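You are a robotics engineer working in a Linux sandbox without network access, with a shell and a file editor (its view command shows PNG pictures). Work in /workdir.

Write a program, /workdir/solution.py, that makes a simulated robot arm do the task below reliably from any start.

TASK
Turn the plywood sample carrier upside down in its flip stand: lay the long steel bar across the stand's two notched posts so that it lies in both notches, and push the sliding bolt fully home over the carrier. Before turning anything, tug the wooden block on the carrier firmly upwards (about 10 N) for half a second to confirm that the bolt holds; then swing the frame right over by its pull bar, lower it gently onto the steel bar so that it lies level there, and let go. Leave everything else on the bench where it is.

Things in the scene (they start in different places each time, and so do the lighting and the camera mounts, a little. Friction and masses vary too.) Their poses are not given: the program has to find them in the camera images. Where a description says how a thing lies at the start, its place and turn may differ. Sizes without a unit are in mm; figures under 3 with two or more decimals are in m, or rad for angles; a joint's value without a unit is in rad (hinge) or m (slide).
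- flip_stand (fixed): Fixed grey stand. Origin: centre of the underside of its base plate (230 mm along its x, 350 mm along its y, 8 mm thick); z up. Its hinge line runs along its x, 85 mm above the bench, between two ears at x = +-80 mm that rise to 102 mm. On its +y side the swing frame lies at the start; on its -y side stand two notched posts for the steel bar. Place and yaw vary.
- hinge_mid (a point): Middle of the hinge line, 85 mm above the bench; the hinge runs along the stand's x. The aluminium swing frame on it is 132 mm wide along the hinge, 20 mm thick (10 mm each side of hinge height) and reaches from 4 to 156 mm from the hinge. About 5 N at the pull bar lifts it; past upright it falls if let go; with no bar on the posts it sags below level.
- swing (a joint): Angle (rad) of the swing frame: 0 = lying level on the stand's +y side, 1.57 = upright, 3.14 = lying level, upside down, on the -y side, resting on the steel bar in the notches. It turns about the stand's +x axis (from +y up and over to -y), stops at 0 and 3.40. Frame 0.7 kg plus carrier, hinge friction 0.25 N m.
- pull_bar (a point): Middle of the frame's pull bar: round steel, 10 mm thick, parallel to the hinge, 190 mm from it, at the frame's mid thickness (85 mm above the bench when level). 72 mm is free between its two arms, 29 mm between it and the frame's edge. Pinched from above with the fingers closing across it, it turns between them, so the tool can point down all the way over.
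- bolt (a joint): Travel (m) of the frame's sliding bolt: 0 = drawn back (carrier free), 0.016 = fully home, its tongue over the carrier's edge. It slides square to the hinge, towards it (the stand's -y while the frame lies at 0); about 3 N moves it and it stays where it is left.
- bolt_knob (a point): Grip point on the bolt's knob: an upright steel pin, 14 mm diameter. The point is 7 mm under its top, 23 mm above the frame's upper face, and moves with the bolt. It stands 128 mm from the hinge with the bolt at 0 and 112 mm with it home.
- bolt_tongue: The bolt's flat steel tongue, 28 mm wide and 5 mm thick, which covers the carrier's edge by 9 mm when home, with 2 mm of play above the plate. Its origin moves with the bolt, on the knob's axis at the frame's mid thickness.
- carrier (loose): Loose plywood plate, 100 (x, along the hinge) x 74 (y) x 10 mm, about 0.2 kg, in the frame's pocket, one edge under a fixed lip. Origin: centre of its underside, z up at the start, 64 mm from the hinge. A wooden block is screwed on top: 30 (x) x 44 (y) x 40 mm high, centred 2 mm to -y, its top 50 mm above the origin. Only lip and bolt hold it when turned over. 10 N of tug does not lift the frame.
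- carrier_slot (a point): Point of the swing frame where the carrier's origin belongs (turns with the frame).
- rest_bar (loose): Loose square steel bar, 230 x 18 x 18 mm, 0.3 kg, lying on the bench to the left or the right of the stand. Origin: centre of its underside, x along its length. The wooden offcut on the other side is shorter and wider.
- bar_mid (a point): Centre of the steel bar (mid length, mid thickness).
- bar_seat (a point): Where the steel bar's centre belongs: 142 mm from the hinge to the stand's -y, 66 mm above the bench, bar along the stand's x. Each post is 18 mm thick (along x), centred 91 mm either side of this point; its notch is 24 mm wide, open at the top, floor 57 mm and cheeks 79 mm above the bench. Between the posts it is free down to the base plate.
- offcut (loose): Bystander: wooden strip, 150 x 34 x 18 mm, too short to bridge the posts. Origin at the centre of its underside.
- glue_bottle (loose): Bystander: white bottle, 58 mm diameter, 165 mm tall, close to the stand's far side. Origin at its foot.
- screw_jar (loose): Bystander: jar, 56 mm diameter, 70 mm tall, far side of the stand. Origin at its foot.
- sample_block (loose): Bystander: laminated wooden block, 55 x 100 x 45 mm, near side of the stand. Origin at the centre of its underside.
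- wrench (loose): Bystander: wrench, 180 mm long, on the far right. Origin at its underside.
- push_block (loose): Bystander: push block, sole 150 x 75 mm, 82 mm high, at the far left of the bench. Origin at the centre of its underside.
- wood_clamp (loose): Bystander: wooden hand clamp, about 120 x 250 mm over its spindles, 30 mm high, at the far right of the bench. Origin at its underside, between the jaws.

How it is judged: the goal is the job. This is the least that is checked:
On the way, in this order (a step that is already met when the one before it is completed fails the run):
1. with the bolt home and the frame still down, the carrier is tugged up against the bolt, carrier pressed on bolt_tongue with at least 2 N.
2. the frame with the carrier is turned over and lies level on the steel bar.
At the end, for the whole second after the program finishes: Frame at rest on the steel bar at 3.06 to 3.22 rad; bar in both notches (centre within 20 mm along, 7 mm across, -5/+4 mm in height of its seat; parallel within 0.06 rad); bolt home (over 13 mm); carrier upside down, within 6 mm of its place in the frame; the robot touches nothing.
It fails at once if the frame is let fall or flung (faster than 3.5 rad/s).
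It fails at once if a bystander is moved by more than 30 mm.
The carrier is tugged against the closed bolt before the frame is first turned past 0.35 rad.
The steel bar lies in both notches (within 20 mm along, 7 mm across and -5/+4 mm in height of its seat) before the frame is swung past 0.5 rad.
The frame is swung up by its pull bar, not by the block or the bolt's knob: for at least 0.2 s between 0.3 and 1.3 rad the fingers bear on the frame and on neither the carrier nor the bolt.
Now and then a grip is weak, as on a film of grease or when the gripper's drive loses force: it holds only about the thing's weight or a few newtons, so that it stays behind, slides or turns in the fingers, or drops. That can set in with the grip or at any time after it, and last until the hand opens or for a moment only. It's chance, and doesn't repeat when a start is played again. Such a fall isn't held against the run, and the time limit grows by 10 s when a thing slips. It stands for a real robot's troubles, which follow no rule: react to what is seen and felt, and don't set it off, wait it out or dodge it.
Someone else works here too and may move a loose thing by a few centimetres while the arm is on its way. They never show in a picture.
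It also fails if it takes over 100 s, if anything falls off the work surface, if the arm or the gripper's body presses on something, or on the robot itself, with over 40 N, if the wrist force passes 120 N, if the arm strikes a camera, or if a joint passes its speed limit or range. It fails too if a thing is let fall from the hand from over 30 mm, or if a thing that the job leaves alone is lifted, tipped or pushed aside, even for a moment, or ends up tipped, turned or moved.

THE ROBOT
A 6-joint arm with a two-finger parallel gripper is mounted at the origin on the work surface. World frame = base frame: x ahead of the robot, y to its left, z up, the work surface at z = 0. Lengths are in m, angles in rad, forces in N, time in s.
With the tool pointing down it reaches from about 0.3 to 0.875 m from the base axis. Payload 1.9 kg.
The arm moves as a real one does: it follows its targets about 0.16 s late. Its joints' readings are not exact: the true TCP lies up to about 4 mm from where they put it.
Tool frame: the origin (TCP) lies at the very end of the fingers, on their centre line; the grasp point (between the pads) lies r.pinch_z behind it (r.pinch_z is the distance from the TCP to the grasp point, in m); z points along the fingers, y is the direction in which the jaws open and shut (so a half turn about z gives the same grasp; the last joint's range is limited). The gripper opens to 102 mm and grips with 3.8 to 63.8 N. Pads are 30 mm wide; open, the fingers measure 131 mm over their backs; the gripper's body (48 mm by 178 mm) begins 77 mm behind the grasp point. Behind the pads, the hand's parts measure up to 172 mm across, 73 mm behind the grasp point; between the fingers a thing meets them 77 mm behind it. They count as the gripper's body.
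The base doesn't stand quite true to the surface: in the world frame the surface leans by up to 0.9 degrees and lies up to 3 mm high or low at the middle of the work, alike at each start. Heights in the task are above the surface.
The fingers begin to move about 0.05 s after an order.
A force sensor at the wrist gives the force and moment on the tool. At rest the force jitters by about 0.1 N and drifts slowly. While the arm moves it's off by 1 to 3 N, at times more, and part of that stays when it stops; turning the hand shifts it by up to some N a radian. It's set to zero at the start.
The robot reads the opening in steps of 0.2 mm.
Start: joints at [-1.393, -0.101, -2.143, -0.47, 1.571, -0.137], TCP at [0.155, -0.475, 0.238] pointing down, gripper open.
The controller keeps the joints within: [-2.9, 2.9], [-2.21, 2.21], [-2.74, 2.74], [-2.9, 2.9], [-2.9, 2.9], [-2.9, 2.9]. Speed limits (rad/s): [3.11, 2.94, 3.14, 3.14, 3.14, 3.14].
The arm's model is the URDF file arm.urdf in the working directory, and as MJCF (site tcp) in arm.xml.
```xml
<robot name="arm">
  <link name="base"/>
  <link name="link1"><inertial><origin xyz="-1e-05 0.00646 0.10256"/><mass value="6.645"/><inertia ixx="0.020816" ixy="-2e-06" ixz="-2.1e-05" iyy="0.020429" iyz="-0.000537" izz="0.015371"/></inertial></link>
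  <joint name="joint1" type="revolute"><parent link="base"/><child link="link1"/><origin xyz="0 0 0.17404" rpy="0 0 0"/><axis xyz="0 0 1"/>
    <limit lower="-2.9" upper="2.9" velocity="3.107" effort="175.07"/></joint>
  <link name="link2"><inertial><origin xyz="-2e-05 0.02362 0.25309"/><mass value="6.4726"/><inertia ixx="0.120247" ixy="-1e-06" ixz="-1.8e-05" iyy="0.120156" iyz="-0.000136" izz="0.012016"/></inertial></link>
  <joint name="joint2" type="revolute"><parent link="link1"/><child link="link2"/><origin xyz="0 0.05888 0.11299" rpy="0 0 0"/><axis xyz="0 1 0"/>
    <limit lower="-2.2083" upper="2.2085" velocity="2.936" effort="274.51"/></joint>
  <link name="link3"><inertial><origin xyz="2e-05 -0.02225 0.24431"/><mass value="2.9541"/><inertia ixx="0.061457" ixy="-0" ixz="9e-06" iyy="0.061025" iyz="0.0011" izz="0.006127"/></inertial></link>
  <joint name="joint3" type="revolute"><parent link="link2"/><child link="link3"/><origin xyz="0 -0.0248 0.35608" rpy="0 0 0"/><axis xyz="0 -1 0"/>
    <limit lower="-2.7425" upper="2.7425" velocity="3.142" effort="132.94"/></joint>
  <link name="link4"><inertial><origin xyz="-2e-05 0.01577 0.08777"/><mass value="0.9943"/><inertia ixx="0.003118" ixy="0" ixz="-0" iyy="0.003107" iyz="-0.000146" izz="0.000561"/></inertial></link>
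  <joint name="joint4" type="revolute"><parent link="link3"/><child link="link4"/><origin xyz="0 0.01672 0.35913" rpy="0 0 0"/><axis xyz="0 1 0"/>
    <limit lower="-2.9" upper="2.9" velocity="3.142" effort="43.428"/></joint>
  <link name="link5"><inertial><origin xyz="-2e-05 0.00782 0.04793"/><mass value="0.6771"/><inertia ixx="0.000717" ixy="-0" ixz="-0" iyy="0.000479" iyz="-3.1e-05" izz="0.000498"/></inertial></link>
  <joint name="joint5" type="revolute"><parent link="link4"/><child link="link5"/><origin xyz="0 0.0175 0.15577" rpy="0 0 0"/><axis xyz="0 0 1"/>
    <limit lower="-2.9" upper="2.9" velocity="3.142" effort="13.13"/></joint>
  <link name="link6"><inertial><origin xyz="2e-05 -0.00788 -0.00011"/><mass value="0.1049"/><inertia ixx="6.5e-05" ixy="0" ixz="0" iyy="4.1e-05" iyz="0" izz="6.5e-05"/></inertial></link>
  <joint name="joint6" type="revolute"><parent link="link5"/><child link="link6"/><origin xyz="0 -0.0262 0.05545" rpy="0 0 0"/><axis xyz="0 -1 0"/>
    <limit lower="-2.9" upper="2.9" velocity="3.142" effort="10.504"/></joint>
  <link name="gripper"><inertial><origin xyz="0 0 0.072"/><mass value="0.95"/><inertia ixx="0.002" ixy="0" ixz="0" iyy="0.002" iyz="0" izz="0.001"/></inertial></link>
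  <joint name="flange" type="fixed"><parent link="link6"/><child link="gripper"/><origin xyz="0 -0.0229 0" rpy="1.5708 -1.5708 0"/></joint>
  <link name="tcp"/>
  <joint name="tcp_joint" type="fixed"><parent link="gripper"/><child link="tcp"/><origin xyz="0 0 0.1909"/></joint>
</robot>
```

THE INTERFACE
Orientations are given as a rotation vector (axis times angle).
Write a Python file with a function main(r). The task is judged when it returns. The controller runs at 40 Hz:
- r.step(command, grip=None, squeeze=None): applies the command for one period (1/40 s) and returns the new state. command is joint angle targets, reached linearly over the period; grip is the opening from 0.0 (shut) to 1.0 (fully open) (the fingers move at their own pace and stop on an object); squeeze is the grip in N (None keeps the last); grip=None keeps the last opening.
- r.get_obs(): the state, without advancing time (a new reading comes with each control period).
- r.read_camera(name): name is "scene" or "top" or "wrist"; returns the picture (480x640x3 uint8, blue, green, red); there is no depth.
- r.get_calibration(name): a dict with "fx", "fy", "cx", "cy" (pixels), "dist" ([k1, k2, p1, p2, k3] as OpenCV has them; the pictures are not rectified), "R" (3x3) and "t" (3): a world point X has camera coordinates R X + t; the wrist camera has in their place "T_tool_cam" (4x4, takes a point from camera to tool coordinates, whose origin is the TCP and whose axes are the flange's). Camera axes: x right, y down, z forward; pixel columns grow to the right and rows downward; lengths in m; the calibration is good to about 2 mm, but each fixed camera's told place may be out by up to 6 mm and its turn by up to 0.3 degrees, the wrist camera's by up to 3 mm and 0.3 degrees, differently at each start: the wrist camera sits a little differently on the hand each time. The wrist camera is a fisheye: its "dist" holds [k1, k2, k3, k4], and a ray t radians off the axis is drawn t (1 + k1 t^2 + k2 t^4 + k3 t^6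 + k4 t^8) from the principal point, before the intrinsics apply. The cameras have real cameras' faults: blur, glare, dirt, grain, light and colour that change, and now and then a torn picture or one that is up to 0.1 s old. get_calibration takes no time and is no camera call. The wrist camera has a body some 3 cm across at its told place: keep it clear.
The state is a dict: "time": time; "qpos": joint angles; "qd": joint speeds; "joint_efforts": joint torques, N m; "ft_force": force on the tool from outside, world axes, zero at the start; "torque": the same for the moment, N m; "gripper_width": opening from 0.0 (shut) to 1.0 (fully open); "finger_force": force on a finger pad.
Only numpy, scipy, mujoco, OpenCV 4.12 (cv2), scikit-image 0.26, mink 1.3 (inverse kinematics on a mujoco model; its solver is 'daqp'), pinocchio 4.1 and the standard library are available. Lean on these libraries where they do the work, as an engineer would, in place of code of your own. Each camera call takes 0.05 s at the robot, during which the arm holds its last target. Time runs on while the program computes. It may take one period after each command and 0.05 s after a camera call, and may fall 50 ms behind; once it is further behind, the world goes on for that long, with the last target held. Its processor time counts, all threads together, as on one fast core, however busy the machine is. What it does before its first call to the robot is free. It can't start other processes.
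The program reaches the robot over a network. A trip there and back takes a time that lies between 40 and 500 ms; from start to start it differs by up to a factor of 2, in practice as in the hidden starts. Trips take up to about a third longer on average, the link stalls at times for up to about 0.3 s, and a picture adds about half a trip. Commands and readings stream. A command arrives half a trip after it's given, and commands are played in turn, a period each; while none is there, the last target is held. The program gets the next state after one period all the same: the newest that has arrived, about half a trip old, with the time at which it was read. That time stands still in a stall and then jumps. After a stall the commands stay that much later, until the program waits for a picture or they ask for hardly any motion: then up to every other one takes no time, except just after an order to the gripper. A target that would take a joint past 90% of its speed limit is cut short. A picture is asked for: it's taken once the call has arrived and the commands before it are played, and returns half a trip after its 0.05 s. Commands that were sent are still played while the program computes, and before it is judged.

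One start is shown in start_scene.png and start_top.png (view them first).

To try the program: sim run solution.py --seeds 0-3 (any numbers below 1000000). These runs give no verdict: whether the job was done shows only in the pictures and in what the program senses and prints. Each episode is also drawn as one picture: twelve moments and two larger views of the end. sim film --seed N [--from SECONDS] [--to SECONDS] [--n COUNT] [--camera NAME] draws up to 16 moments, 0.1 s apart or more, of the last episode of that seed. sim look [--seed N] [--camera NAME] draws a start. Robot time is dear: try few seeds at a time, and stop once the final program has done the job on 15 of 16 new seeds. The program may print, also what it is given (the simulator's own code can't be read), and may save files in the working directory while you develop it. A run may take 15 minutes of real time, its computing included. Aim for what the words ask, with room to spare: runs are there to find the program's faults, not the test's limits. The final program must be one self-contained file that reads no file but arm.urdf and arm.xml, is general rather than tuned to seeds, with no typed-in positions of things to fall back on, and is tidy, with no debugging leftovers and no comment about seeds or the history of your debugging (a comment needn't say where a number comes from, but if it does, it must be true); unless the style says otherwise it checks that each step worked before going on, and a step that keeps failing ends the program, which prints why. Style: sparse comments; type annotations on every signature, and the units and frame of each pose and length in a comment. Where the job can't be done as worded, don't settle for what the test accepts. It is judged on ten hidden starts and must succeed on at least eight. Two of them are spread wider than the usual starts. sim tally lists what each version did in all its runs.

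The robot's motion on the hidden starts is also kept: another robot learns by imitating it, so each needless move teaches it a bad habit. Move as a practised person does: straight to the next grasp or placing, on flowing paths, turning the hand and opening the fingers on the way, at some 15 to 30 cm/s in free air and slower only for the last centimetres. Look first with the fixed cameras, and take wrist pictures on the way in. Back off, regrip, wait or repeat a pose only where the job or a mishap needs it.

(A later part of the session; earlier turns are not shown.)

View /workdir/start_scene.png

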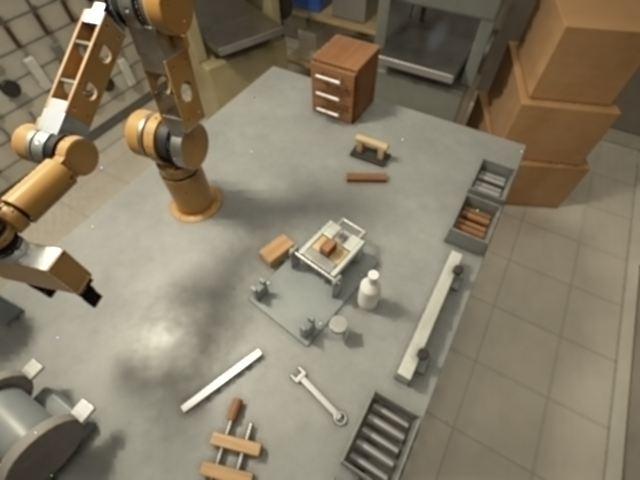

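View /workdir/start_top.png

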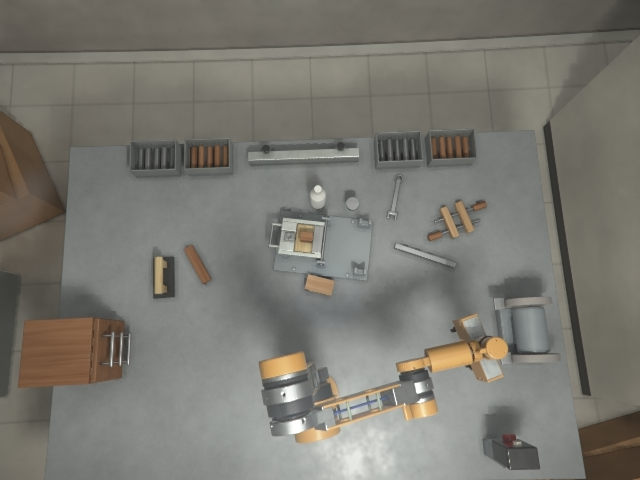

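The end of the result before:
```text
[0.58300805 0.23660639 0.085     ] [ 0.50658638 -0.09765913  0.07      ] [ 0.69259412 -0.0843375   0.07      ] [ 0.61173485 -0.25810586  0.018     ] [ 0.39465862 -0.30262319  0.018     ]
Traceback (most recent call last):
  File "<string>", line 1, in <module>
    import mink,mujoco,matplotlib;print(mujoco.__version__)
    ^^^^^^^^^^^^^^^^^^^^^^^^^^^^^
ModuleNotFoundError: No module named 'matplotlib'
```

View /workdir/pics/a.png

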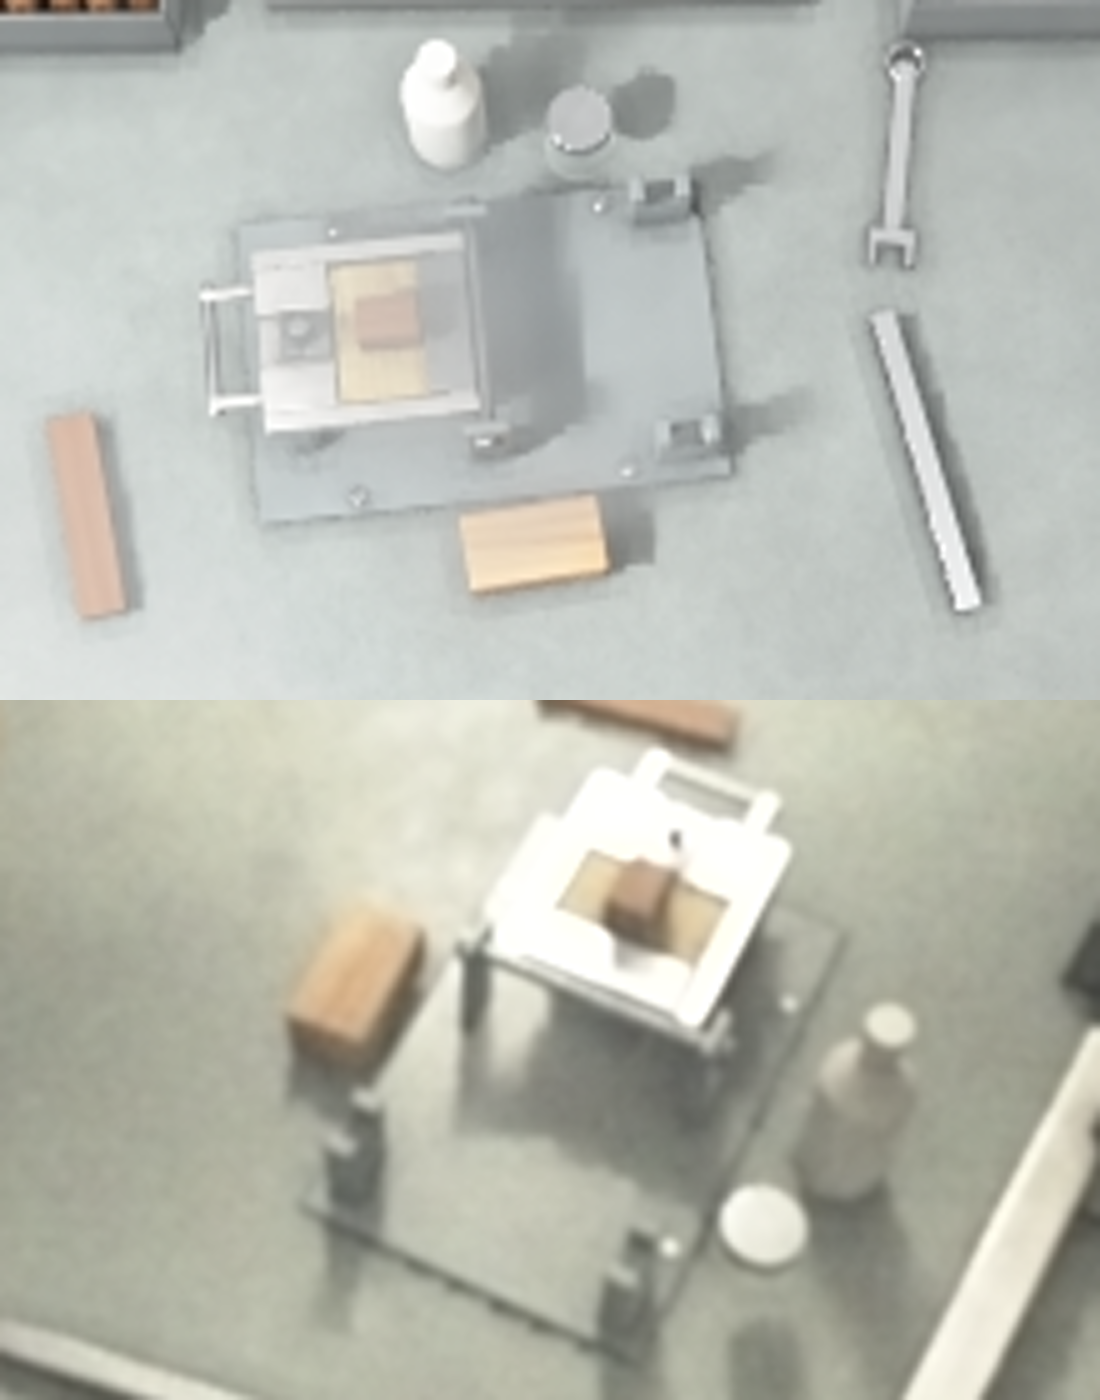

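```bash
cd /workdir; cat > dev/probe1.py <<'E'
import numpy as np, cv2, pickle, time, mujoco, mink
from scipy.spatial.transform import Rotation as Ro
m=mujoco.MjModel.from_xml_path('arm.xml'); cfg=mink.Configuration(m)
task=mink.FrameTask('tcp','site',1.,1.)
def fk(q):
    cfg.update(q); return cfg.get_transform_frame_to_world('tcp','site').as_matrix()
def ik(T,q):
    cfg.update(q); task.set_target(mink.SE3.from_matrix(T))
    for _ in range(3):
        cfg.integrate_inplace(mink.solve_ik(cfg,[task],1.,'daqp',1e-9),1.)
    return cfg.q.copy()
def TT(p):
    T=np.eye(4);T[:3,3]=p[:3];T[:3,:3]=Ro.from_euler('ZX',[p[3],np.pi+p[4]]).as_matrix();return T
def main(r):
    q=r.get_obs()['qpos'];T=fk(q);print(T.round(3))
    p=np.r_[T[:3,3],np.arctan2(T[1,0],T[0,0]),0];log=[];pics=[]
    def step(pp,g=None):
        nonlocal q
        q=ik(TT(pp),q);o=r.step(q,g);log.append((pp.copy(),fk(o['qpos']),o));return o
    def go(p1,dur,g=None):
        nonlocal p
        p1=np.array(p1,float);n=int(dur*40)
        for i in range(1,n+1):
            s=i/n;s=s**3*(10-15*s+6*s*s);step(p+(p1-p)*s,g)
        p=p1
    def pic():
        for _ in range(12):step(p)
        im=r.read_camera('wrist');o=r.get_obs();pics.append((im,fk(o['qpos']),o,p.copy()))
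    a=.055
    def S(x,y,z,yaw=0,t=0):return [.5925+np.cos(a)*x-np.sin(a)*y,.049+np.sin(a)*x+np.cos(a)*y,z,a+yaw,t]
    t0=time.process_time()
    go([.49,-.283,.12,.2,0],2.);print('cpu',(time.process_time()-t0)/80);pic()
    go(S(0,-.142,.19),1.4,.18);pic()
    go(S(-.04,-.142,.12),1.,0);pic()
    go(S(0,-.142,.03),1.2);go(p,.6)
    f0=r.get_obs()['ft_force']
    for i in range(400):
        p[2]-=.00012;o=step(p)
        if o['ft_force'][2]-f0[2]>3:break
    go(p,1.)
    go(S(0,-.142,.17),1.2)
    go(S(-.04,0,.17),1.,1);pic()
    go(S(-.04,.12,.15),1.,1);pic()
    go(S(0,.12,.15,1.57),1.5,.5);pic()
    go(S(-.17,.08,.15,0),1.5,1);pic()
    go(S(-.17,-.1,.13,0),1.2,1);pic()
    pickle.dump((r.get_calibration('wrist'),pics,log),open('data/p1.pkl','wb'))
E
sim run dev/probe1.py --seeds 0
cat > dev/v1.py <<'E'
import pickle,numpy as np,cv2
np.set_printoptions(precision=2,suppress=True,linewidth=200)
c,pics,log=pickle.load(open('data/p1.pkl','rb'))
g=lambda im:cv2.resize((255*(im/255.)**.6).astype('u1'),None,fx=1.5,fy=1.5,interpolation=cv2.INTER_CUBIC)[:580]
for k in (0,1):cv2.imwrite(f'pics/w{k}.png',np.vstack([np.hstack([g(p[0]) for p in pics[i:i+2]]) for i in (4*k,4*k+2)]))
for i,(p,T,o) in enumerate(log):
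    if i%6==0 and i<700:print(i,round(o['time'],3),p[:3]*1e3,T[:3,3]*1e3,o['ft_force'],o['torque'],round(o['gripper_width'],3),round(o['finger_force'],1))
for im,T,o,p in pics:print(o['time'],(T[:3,3]-p[:3])*1e3)
E
python3 dev/v1.py
```

View /workdir/pics/w0.png

View /workdir/pics/w1.png

```text
seed 0: ran (25.87 s)
  peaks (forces smoothed over 0.04 s; joint_speed as a share of its limit): {'wrist_N': 51.2, 'joint_speed': 0.6}
  printed:
    [[ 0.31  -0.951 -0.     0.155]
     [-0.951 -0.31   0.001 -0.475]
     [-0.001 -0.    -1.     0.238]
     [ 0.     0.     0.     1.   ]]
    cpu 0.0022380770125000004
seed 0 drawn, picture: /workdir/pics/film_2_0.png
1 run
0 0.0 [ 154.8  -475.23  238.12] [ 154.79 -475.23  238.12] [0. 0. 0.] [-0. -0.  0.] 1.0 0.0
6 0.117 [ 156.75 -474.11  237.43] [ 154.79 -475.24  238.13] [ 0.06 -0.03 -0.01] [-0.01 -0.02  0.  ] 1.0 0.0
12 0.267 [ 165.89 -468.86  234.21] [ 154.87 -475.37  238.26] [-0.11 -0.18 -0.02] [-0.   -0.01  0.01] 1.0 0.0
18 0.408 [ 185.22 -457.78  227.4 ] [ 157.82 -473.74  237.04] [-0.64 -0.18  0.3 ] [-0.01  0.01  0.  ] 1.0 0.0
24 0.567 [ 215.13 -440.63  216.86] [ 165.64 -469.22  234.31] [-0.82  0.36 -0.8 ] [-0.02  0.07 -0.  ] 1.0 0.0
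30 0.708 [ 254.04 -418.32  203.15] [ 182.26 -459.73  228.67] [-2.26 -0.62  0.47] [-0.02  0.06 -0.02] 1.0 0.0
36 0.875 [ 298.91 -392.58  187.33] [ 214.23 -441.85  218.42] [-1.77 -0.56 -0.59] [-0.01  0.08  0.  ] 1.0 0.0
42 1.008 [ 345.88 -365.65  170.79] [ 247.83 -422.85  206.82] [-1.27  0.27 -0.34] [-0.03  0.1  -0.01] 1.0 0.0
48 1.175 [ 390.75 -339.92  154.97] [ 296.79 -394.95  189.8 ] [-2.45 -1.18  0.19] [-0.01  0.09  0.03] 1.0 0.0
54 1.3 [ 429.66 -317.6   141.26] [ 335.22 -371.94  175.33] [-4.65 -0.76 -0.55] [0.01 0.11 0.02] 1.0 0.0
60 1.475 [ 459.57 -300.45  130.72] [ 387.41 -341.16  156.22] [-3.21 -0.74  0.43] [-0.04  0.11  0.  ] 1.0 0.0
66 1.617 [ 478.89 -289.37  123.91] [ 424.32 -319.34  142.68] [-4.1  -0.41  0.58] [-0.03  0.09  0.04] 1.0 0.0
72 1.758 [ 488.04 -284.12  120.69] [ 453.6  -301.94  131.85] [-4.15 -1.29 -0.94] [-0.04  0.1   0.03] 1.0 0.0
78 1.925 [ 489.99 -283.    120.  ] [ 476.41 -288.51  123.52] [-3.18 -1.84 -0.25] [-0.06  0.11  0.05] 1.0 0.0
84 2.067 [ 490. -283.  120.] [ 486.09 -284.07  120.82] [-4.12 -2.78 -0.38] [-0.07  0.11  0.03] 1.0 0.0
90 2.225 [ 490. -283.  120.] [ 489.17 -283.43  120.49] [-4.74 -2.61 -0.02] [-0.09  0.16  0.04] 1.0 0.0
96 2.583 [ 490.68 -281.82  120.43] [ 489.82 -283.28  120.23] [-4.54 -2.66 -0.11] [-0.11  0.14  0.04] 1.0 0.0
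102 2.733 [ 496.09 -272.5   123.86] [ 489.99 -283.02  120.12] [-4.55 -2.66 -0.34] [-0.09  0.16  0.04] 0.773 0.0
108 2.883 [ 508.51 -251.07  131.75] [ 491.77 -280.15  120.65] [-4.68 -3.63 -0.16] [-0.13  0.15  0.03] 0.343 0.0
114 3.025 [ 527.08 -219.07  143.53] [ 498.01 -269.05  124.59] [-4.93 -4.    0.83] [-0.13  0.16  0.04] 0.189 0.0
120 3.183 [ 548.84 -181.53  157.34] [ 511.97 -245.6   133.76] [-4.91 -3.58 -0.7 ] [-0.12  0.18  0.03] 0.18 0.0
126 3.333 [ 569.95 -145.13  170.74] [ 531.2  -213.03  146.06] [-4.16 -3.49 -0.81] [-0.1   0.14  0.04] 0.18 0.0
132 3.483 [ 586.71 -116.23  181.37] [ 553.03 -175.7   160.07] [-4.28 -1.32 -0.51] [-0.06  0.16  0.03] 0.18 0.0
138 3.617 [596.76 -98.9  187.75] [ 571.31 -143.91  171.88] [-4.64 -2.22 -1.09] [-0.05  0.13  0.04] 0.18 0.0
144 3.783 [600.15 -93.05 189.9 ] [ 589.07 -112.92  183.9 ] [-3.91 -2.05  0.89] [-0.01  0.13  0.04] 0.18 0.0
150 3.933 [600.31 -92.79 190.  ] [597.64 -97.35 189.07] [-4.47 -1.3  -0.35] [-0.04  0.12  0.05] 0.18 0.0
156 4.083 [600.31 -92.79 190.  ] [599.84 -93.39 189.9 ] [-4.22 -2.14 -0.02] [-0.06  0.15  0.05] 0.18 0.0
162 4.45 [600.16 -92.79 189.74] [600.14 -93.4  190.  ] [-4.25 -2.08 -0.24] [-0.08  0.11  0.03] 0.18 0.0
168 4.6 [597.15 -92.96 184.48] [600.22 -93.07 189.97] [-4.23 -2.08 -0.1 ] [-0.07  0.16  0.04] 0.083 0.0
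174 4.75 [589.31 -93.39 170.74] [599.99 -92.91 189.33] [-4.22 -2.59  0.54] [-0.09  0.13  0.04] 0.004 0.0
180 4.9 [578.47 -93.99 151.72] [595.89 -92.22 181.8 ] [-3.69 -2.43  0.71] [-0.07  0.13  0.03] 0.004 0.0
186 5.05 [568.26 -94.55 133.84] [586.95 -92.77 166.23] [-4.16 -2.44 -0.07] [-0.07  0.1   0.04] 0.004 0.0
192 5.2 [561.98 -94.9  122.84] [576.07 -93.42 147.3 ] [-4.12 -3.06 -0.68] [-0.07  0.13  0.04] 0.004 0.0
198 5.342 [560.37 -94.98 120.01] [566.81 -93.85 131.34] [-4.4  -2.13 -0.1 ] [-0.08  0.17  0.04] 0.004 0.0
204 5.5 [560.37 -94.98 120.  ] [561.45 -94.37 121.92] [-4.73 -2.39 -0.28] [-0.07  0.16  0.03] 0.004 0.0
210 5.65 [560.37 -94.98 120.  ] [560.73 -94.82 120.5 ] [-4.44 -2.05  0.12] [-0.09  0.15  0.03] 0.004 0.0
216 6.008 [560.75 -94.96 119.14] [560.55 -94.97 120.33] [-4.19 -2.01  0.09] [-0.08  0.14  0.03] 0.004 0.0
222 6.158 [563.67 -94.8  112.55] [560.51 -94.99 120.06] [-4.29 -2.    0.1 ] [-0.08  0.13  0.02] 0.004 0.0
228 6.308 [570.02 -94.45  98.25] [561.16 -95.18 117.48] [-4.94 -2.29  0.23] [-0.07  0.17  0.05] 0.004 0.0
234 6.45 [578.78 -93.97  78.51] [564.6  -95.59 109.9 ] [-4.56 -1.94  0.15] [-0.09  0.18  0.02] 0.004 0.0
240 6.608 [587.91 -93.47  57.92] [571.72 -94.97  94.75] [-4.77 -2.28  0.3 ] [-0.07  0.15  0.06] 0.004 0.0
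246 6.758 [595.25 -93.06  41.4 ] [579.98 -94.3   74.36] [-4.44 -2.43  0.37] [-0.06  0.16  0.03] 0.004 0.0
252 6.9 [599.32 -92.84  32.22] [587.71 -93.68  54.75] [-4.65 -2.16  1.04] [-0.08  0.13  0.04] 0.004 0.0
258 7.058 [600.3  -92.79  30.01] [594.33 -93.11  37.74] [-4.4  -2.22  0.01] [-0.08  0.15  0.04] 0.004 0.0
264 7.2 [600.31 -92.79  30.  ] [598.09 -92.86  30.88] [-4.3  -2.01 -0.24] [-0.09  0.11  0.02] 0.004 0.0
270 7.358 [600.31 -92.79  30.  ] [600.17 -92.92  30.63] [-4.21 -2.21  0.17] [-0.07  0.13  0.04] 0.004 0.0
276 7.508 [600.31 -92.79  30.  ] [600.59 -92.95  30.95] [-4.31 -2.11 -0.05] [-0.08  0.15  0.05] 0.004 0.0
282 7.658 [600.31 -92.79  30.  ] [600.49 -92.88  30.57] [-4.25 -2.11 -0.08] [-0.07  0.15  0.04] 0.004 0.0
288 7.808 [600.31 -92.79  29.4 ] [600.36 -92.82  30.19] [-4.14 -2.03 -0.14] [-0.08  0.13  0.03] 0.004 0.0
294 7.958 [600.31 -92.79  28.68] [600.36 -92.81  29.99] [-4.22 -2.06  0.03] [-0.06  0.13  0.05] 0.004 0.0
300 8.1 [600.31 -92.79  27.96] [600.33 -92.79  29.32] [-4.13 -1.94  0.15] [-0.07  0.13  0.04] 0.004 0.0
306 8.258 [600.31 -92.79  27.24] [600.28 -92.78  28.47] [-4.11 -2.21  0.1 ] [-0.09  0.13  0.03] 0.004 0.0
312 8.4 [600.31 -92.79  26.52] [600.3  -92.78  27.82] [-4.35 -2.24  0.25] [-0.08  0.15  0.05] 0.004 0.0
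318 8.558 [600.31 -92.79  25.8 ] [600.31 -92.79  27.08] [-4.24 -2.16  0.15] [-0.06  0.13  0.01] 0.004 0.0
324 8.708 [600.31 -92.79  25.08] [600.31 -92.78  26.36] [-4.3  -2.31  0.25] [-0.06  0.15  0.02] 0.004 0.0
330 8.858 [600.31 -92.79  24.36] [600.31 -92.78  25.64] [-4.37 -2.11 -0.12] [-0.05  0.15  0.05] 0.004 0.0
336 9.008 [600.31 -92.79  23.64] [600.31 -92.79  24.92] [-4.29 -2.17  0.24] [-0.07  0.14  0.04] 0.004 0.0
342 9.142 [600.31 -92.79  22.92] [600.31 -92.79  24.28] [-4.28 -2.14  0.22] [-0.08  0.15  0.04] 0.004 0.0
348 9.308 [600.31 -92.79  22.2 ] [600.31 -92.79  23.48] [-4.32 -2.31  0.12] [-0.08  0.13  0.02] 0.004 0.0
354 9.45 [600.31 -92.79  21.48] [600.31 -92.79  22.8 ] [-4.3  -2.11  0.16] [-0.08  0.15  0.03] 0.004 0.0
360 9.608 [600.31 -92.79  20.76] [600.3  -92.78  22.04] [-4.08 -2.26  0.29] [-0.09  0.16  0.03] 0.004 0.0
366 9.758 [600.31 -92.79  20.04] [600.31 -92.79  21.53] [-4.22 -2.31  0.14] [-0.07  0.14  0.04] 0.004 0.0
372 9.9 [600.31 -92.79  19.32] [600.33 -92.79  20.92] [-4.41 -2.12  0.09] [-0.08  0.15  0.04] 0.004 0.0
378 10.058 [600.31 -92.79  18.6 ] [600.3  -92.78  20.11] [-4.22 -1.95  0.17] [-0.06  0.15  0.04] 0.004 0.0
384 10.183 [600.31 -92.79  17.88] [600.3  -92.78  19.51] [-4.25 -2.    0.11] [-0.07  0.14  0.04] 0.004 0.0
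390 10.342 [600.31 -92.79  17.16] [600.31 -92.78  18.76] [-4.27 -2.25  0.05] [-0.08  0.14  0.03] 0.004 0.0
396 10.508 [600.31 -92.79  16.44] [600.31 -92.79  17.96] [-4.22 -2.15  0.17] [-0.07  0.12  0.04] 0.004 0.0
402 10.658 [600.31 -92.79  15.72] [600.31 -92.79  17.24] [-4.05 -2.32  0.24] [-0.08  0.14  0.02] 0.004 0.0
408 10.808 [600.31 -92.79  15.  ] [600.31 -92.79  16.52] [-4.38 -2.27  0.23] [-0.07  0.14  0.03] 0.004 0.0
414 10.958 [600.31 -92.79  14.28] [600.31 -92.79  15.8 ] [-4.13 -2.08 -0.  ] [-0.05  0.16  0.04] 0.004 0.0
420 11.092 [600.31 -92.79  13.56] [600.31 -92.79  15.16] [-4.25 -2.25  0.04] [-0.07  0.16  0.04] 0.004 0.0
426 11.25 [600.31 -92.79  12.84] [600.31 -92.78  14.4 ] [-4.34 -2.12  0.04] [-0.07  0.16  0.03] 0.004 0.0
432 11.4 [600.31 -92.79  12.12] [600.31 -92.79  13.68] [-4.35 -2.23  0.02] [-0.05  0.13  0.02] 0.004 0.0
438 11.558 [600.31 -92.79  11.4 ] [600.31 -92.79  12.92] [-4.41 -2.15  0.14] [-0.07  0.16  0.04] 0.004 0.0
444 11.708 [600.31 -92.79  10.68] [600.31 -92.79  12.2 ] [-4.29 -2.16  0.21] [-0.08  0.14  0.03] 0.004 0.0
450 11.858 [600.31 -92.79   9.96] [600.31 -92.79  11.48] [-4.33 -2.18  0.18] [-0.08  0.13  0.04] 0.004 0.0
456 12.0 [600.31 -92.79   9.24] [600.31 -92.78  10.8 ] [-4.12 -2.22 -0.06] [-0.07  0.15  0.03] 0.004 0.0
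462 12.158 [600.31 -92.79   8.52] [600.31 -92.79  10.04] [-4.17 -2.04 -0.04] [-0.06  0.13  0.03] 0.004 0.0
468 12.308 [600.31 -92.79   7.8 ] [600.31 -92.78   9.32] [-4.28 -2.06  0.11] [-0.05  0.15  0.04] 0.004 0.0
474 12.45 [600.31 -92.79   7.08] [600.31 -92.78   8.64] [-4.51 -2.03  0.24] [-0.07  0.15  0.03] 0.004 0.0
480 12.608 [600.31 -92.79   6.36] [600.31 -92.78   7.88] [-4.26 -1.89  0.16] [-0.07  0.13  0.03] 0.004 0.0
486 12.742 [600.31 -92.79   5.64] [600.31 -92.78   7.24] [-4.26 -2.12  0.24] [-0.05  0.14  0.04] 0.004 0.0
492 12.9 [600.31 -92.79   4.92] [600.31 -92.78   6.48] [-4.22 -2.04  0.1 ] [-0.07  0.16  0.05] 0.004 0.0
498 13.058 [600.31 -92.79   4.2 ] [600.31 -92.78   5.72] [-4.14 -2.14  0.17] [-0.08  0.14  0.02] 0.004 0.0
504 13.2 [600.31 -92.79   3.48] [600.35 -92.79   5.11] [-9.3  -0.85  7.02] [0.21 1.31 0.03] 0.004 3.3
510 13.333 [600.31 -92.79   3.48] [600.4  -92.8    5.05] [-22.99   1.94  21.37] [0.87 4.38 0.  ] 0.004 10.5
516 13.5 [600.31 -92.79   3.48] [600.43 -92.81   4.99] [-36.94   4.92  36.89] [1.48 7.5  0.01] 0.004 18.2
522 13.658 [600.31 -92.79   3.48] [600.44 -92.81   4.99] [-37.89   5.04  37.92] [1.51 7.71 0.  ] 0.004 18.7
528 13.808 [600.31 -92.79   3.48] [600.44 -92.81   4.99] [-38.11   5.11  38.  ] [1.52 7.71 0.  ] 0.004 18.7
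534 13.95 [600.31 -92.79   3.48] [600.44 -92.81   4.99] [-38.1    5.14  38.05] [ 1.53  7.72 -0.01] 0.004 18.7
540 14.108 [600.31 -92.79   3.48] [600.44 -92.81   4.99] [-38.04   5.13  38.05] [ 1.52  7.72 -0.03] 0.004 18.7
546 14.258 [600.31 -92.79   3.59] [600.44 -92.81   4.99] [-38.05   5.07  37.99] [ 1.51  7.72 -0.02] 0.004 18.7
552 14.4 [600.31 -92.79   9.39] [600.44 -92.81   4.99] [-37.98   5.08  37.96] [1.53 7.71 0.  ] 0.004 18.7
558 14.55 [600.31 -92.79  28.83] [600.4  -92.79   5.18] [-6.92 -2.07  2.24] [-0.05  0.73  0.04] 0.004 1.2
564 14.708 [600.31 -92.79  61.2 ] [599.98 -92.52  12.24] [-4.37 -2.16 -0.78] [-0.09  0.14  0.02] 0.004 0.0
570 14.858 [600.31 -92.79  99.69] [600.26 -92.58  35.11] [-5.03 -2.55 -1.46] [-0.06  0.14  0.03] 0.004 0.0
576 15.008 [600.31 -92.79 135.05] [600.27 -92.58  69.04] [-4.95 -2.95 -0.98] [-0.07  0.15  0.02] 0.004 0.0
582 15.15 [600.31 -92.79 159.26] [600.98 -92.77 105.76] [-5.1  -1.2   0.07] [-0.07  0.13  0.04] 0.004 0.0
588 15.308 [600.31 -92.79 169.15] [601.57 -92.93 141.86] [-5.21 -2.03 -0.13] [-0.07  0.15  0.03] 0.004 0.0
594 15.458 [600.25 -92.62 170.  ] [601.58 -92.93 163.26] [-3.98 -1.54  1.07] [-0.08  0.15  0.05] 0.004 0.0
600 15.6 [597.54 -84.7  170.  ] [600.86 -92.69 169.41] [-3.98 -2.4   0.36] [-0.08  0.14  0.05] 0.026 0.0
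606 15.75 [589.08 -59.96 170.  ] [599.88 -91.83 168.95] [-3.5  -2.78  0.05] [-0.11  0.11  0.05] 0.395 0.0
612 15.908 [576.43 -22.99 170.  ] [594.97 -79.66 168.49] [-3.34 -2.51 -0.73] [-0.14  0.13  0.06] 0.857 0.0
618 16.05 [563.79  13.97 170.  ] [586.44 -53.14 169.44] [-3.7  -3.54  0.13] [-0.1   0.13  0.04] 0.993 0.0
624 16.208 [555.33  38.72 170.  ] [573.54 -13.79 170.24] [-3.83 -3.12 -0.61] [-0.06  0.15  0.02] 1.0 0.0
630 16.358 [552.62  46.64 170.  ] [561.88  20.74 170.61] [-3.76 -2.55 -0.3 ] [-0.02  0.17  0.06] 1.0 0.0
636 16.5 [552.56  46.8  170.  ] [555.13  40.64 170.69] [-4.44 -1.35  0.32] [0.   0.16 0.02] 1.0 0.0
642 16.65 [552.56  46.8  170.  ] [552.97  46.06 170.05] [-4.42 -1.96  0.06] [-0.07  0.16  0.04] 1.0 0.0
648 17.05 [552.5   47.83 169.83] [552.63  46.22 169.87] [-4.15 -2.33  0.11] [-0.08  0.15  0.03] 1.0 0.0
654 17.192 [551.88  59.2  167.93] [552.6   46.59 169.97] [-4.2  -2.29  0.07] [-0.07  0.14  0.03] 1.0 0.0
660 17.35 [550.47  84.84 163.65] [552.64  49.88 170.12] [-4.31 -2.92 -0.17] [-0.12  0.15  0.05] 1.0 0.0
666 17.483 [548.65 117.87 158.14] [552.14  62.46 168.28] [-3.53 -2.43 -0.54] [-0.13  0.13  0.03] 1.0 0.0
672 17.633 [547.04 147.08 153.26] [549.69  88.48 162.53] [-4.09 -1.37 -0.7 ] [-0.1   0.13  0.04] 1.0 0.0
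678 17.8 [546.14 163.43 150.53] [547.47 123.51 156.43] [-3.81 -2.44  0.82] [-0.06  0.13  0.01] 1.0 0.0
684 17.95 [545.96 166.62 150.  ] [545.56 150.59 151.61] [-4.62 -0.2   0.64] [-0.03  0.16  0.02] 1.0 0.0
690 18.1 [545.96 166.62 150.  ] [545.24 163.97 149.69] [-4.72 -1.81 -0.07] [-0.02  0.15  0.03] 1.0 0.0
696 18.242 [545.96 166.62 150.  ] [545.82 165.93 149.98] [-4.55 -2.57 -0.19] [-0.08  0.13  0.04] 1.0 0.0
2.45 [-0.31 -0.55  0.52]
4.3667 [-0.21 -0.63 -0.01]
5.8833 [0.28 0.04 0.44]
16.9417 [ 0.06 -0.68 -0.28]
18.5167 [ 0.2  -0.63  0.27]
20.5417 [0.02 0.2  0.08]
22.625 [ 0.08  0.04 -0.16]
24.5167 [0.02 0.45 0.04]
```

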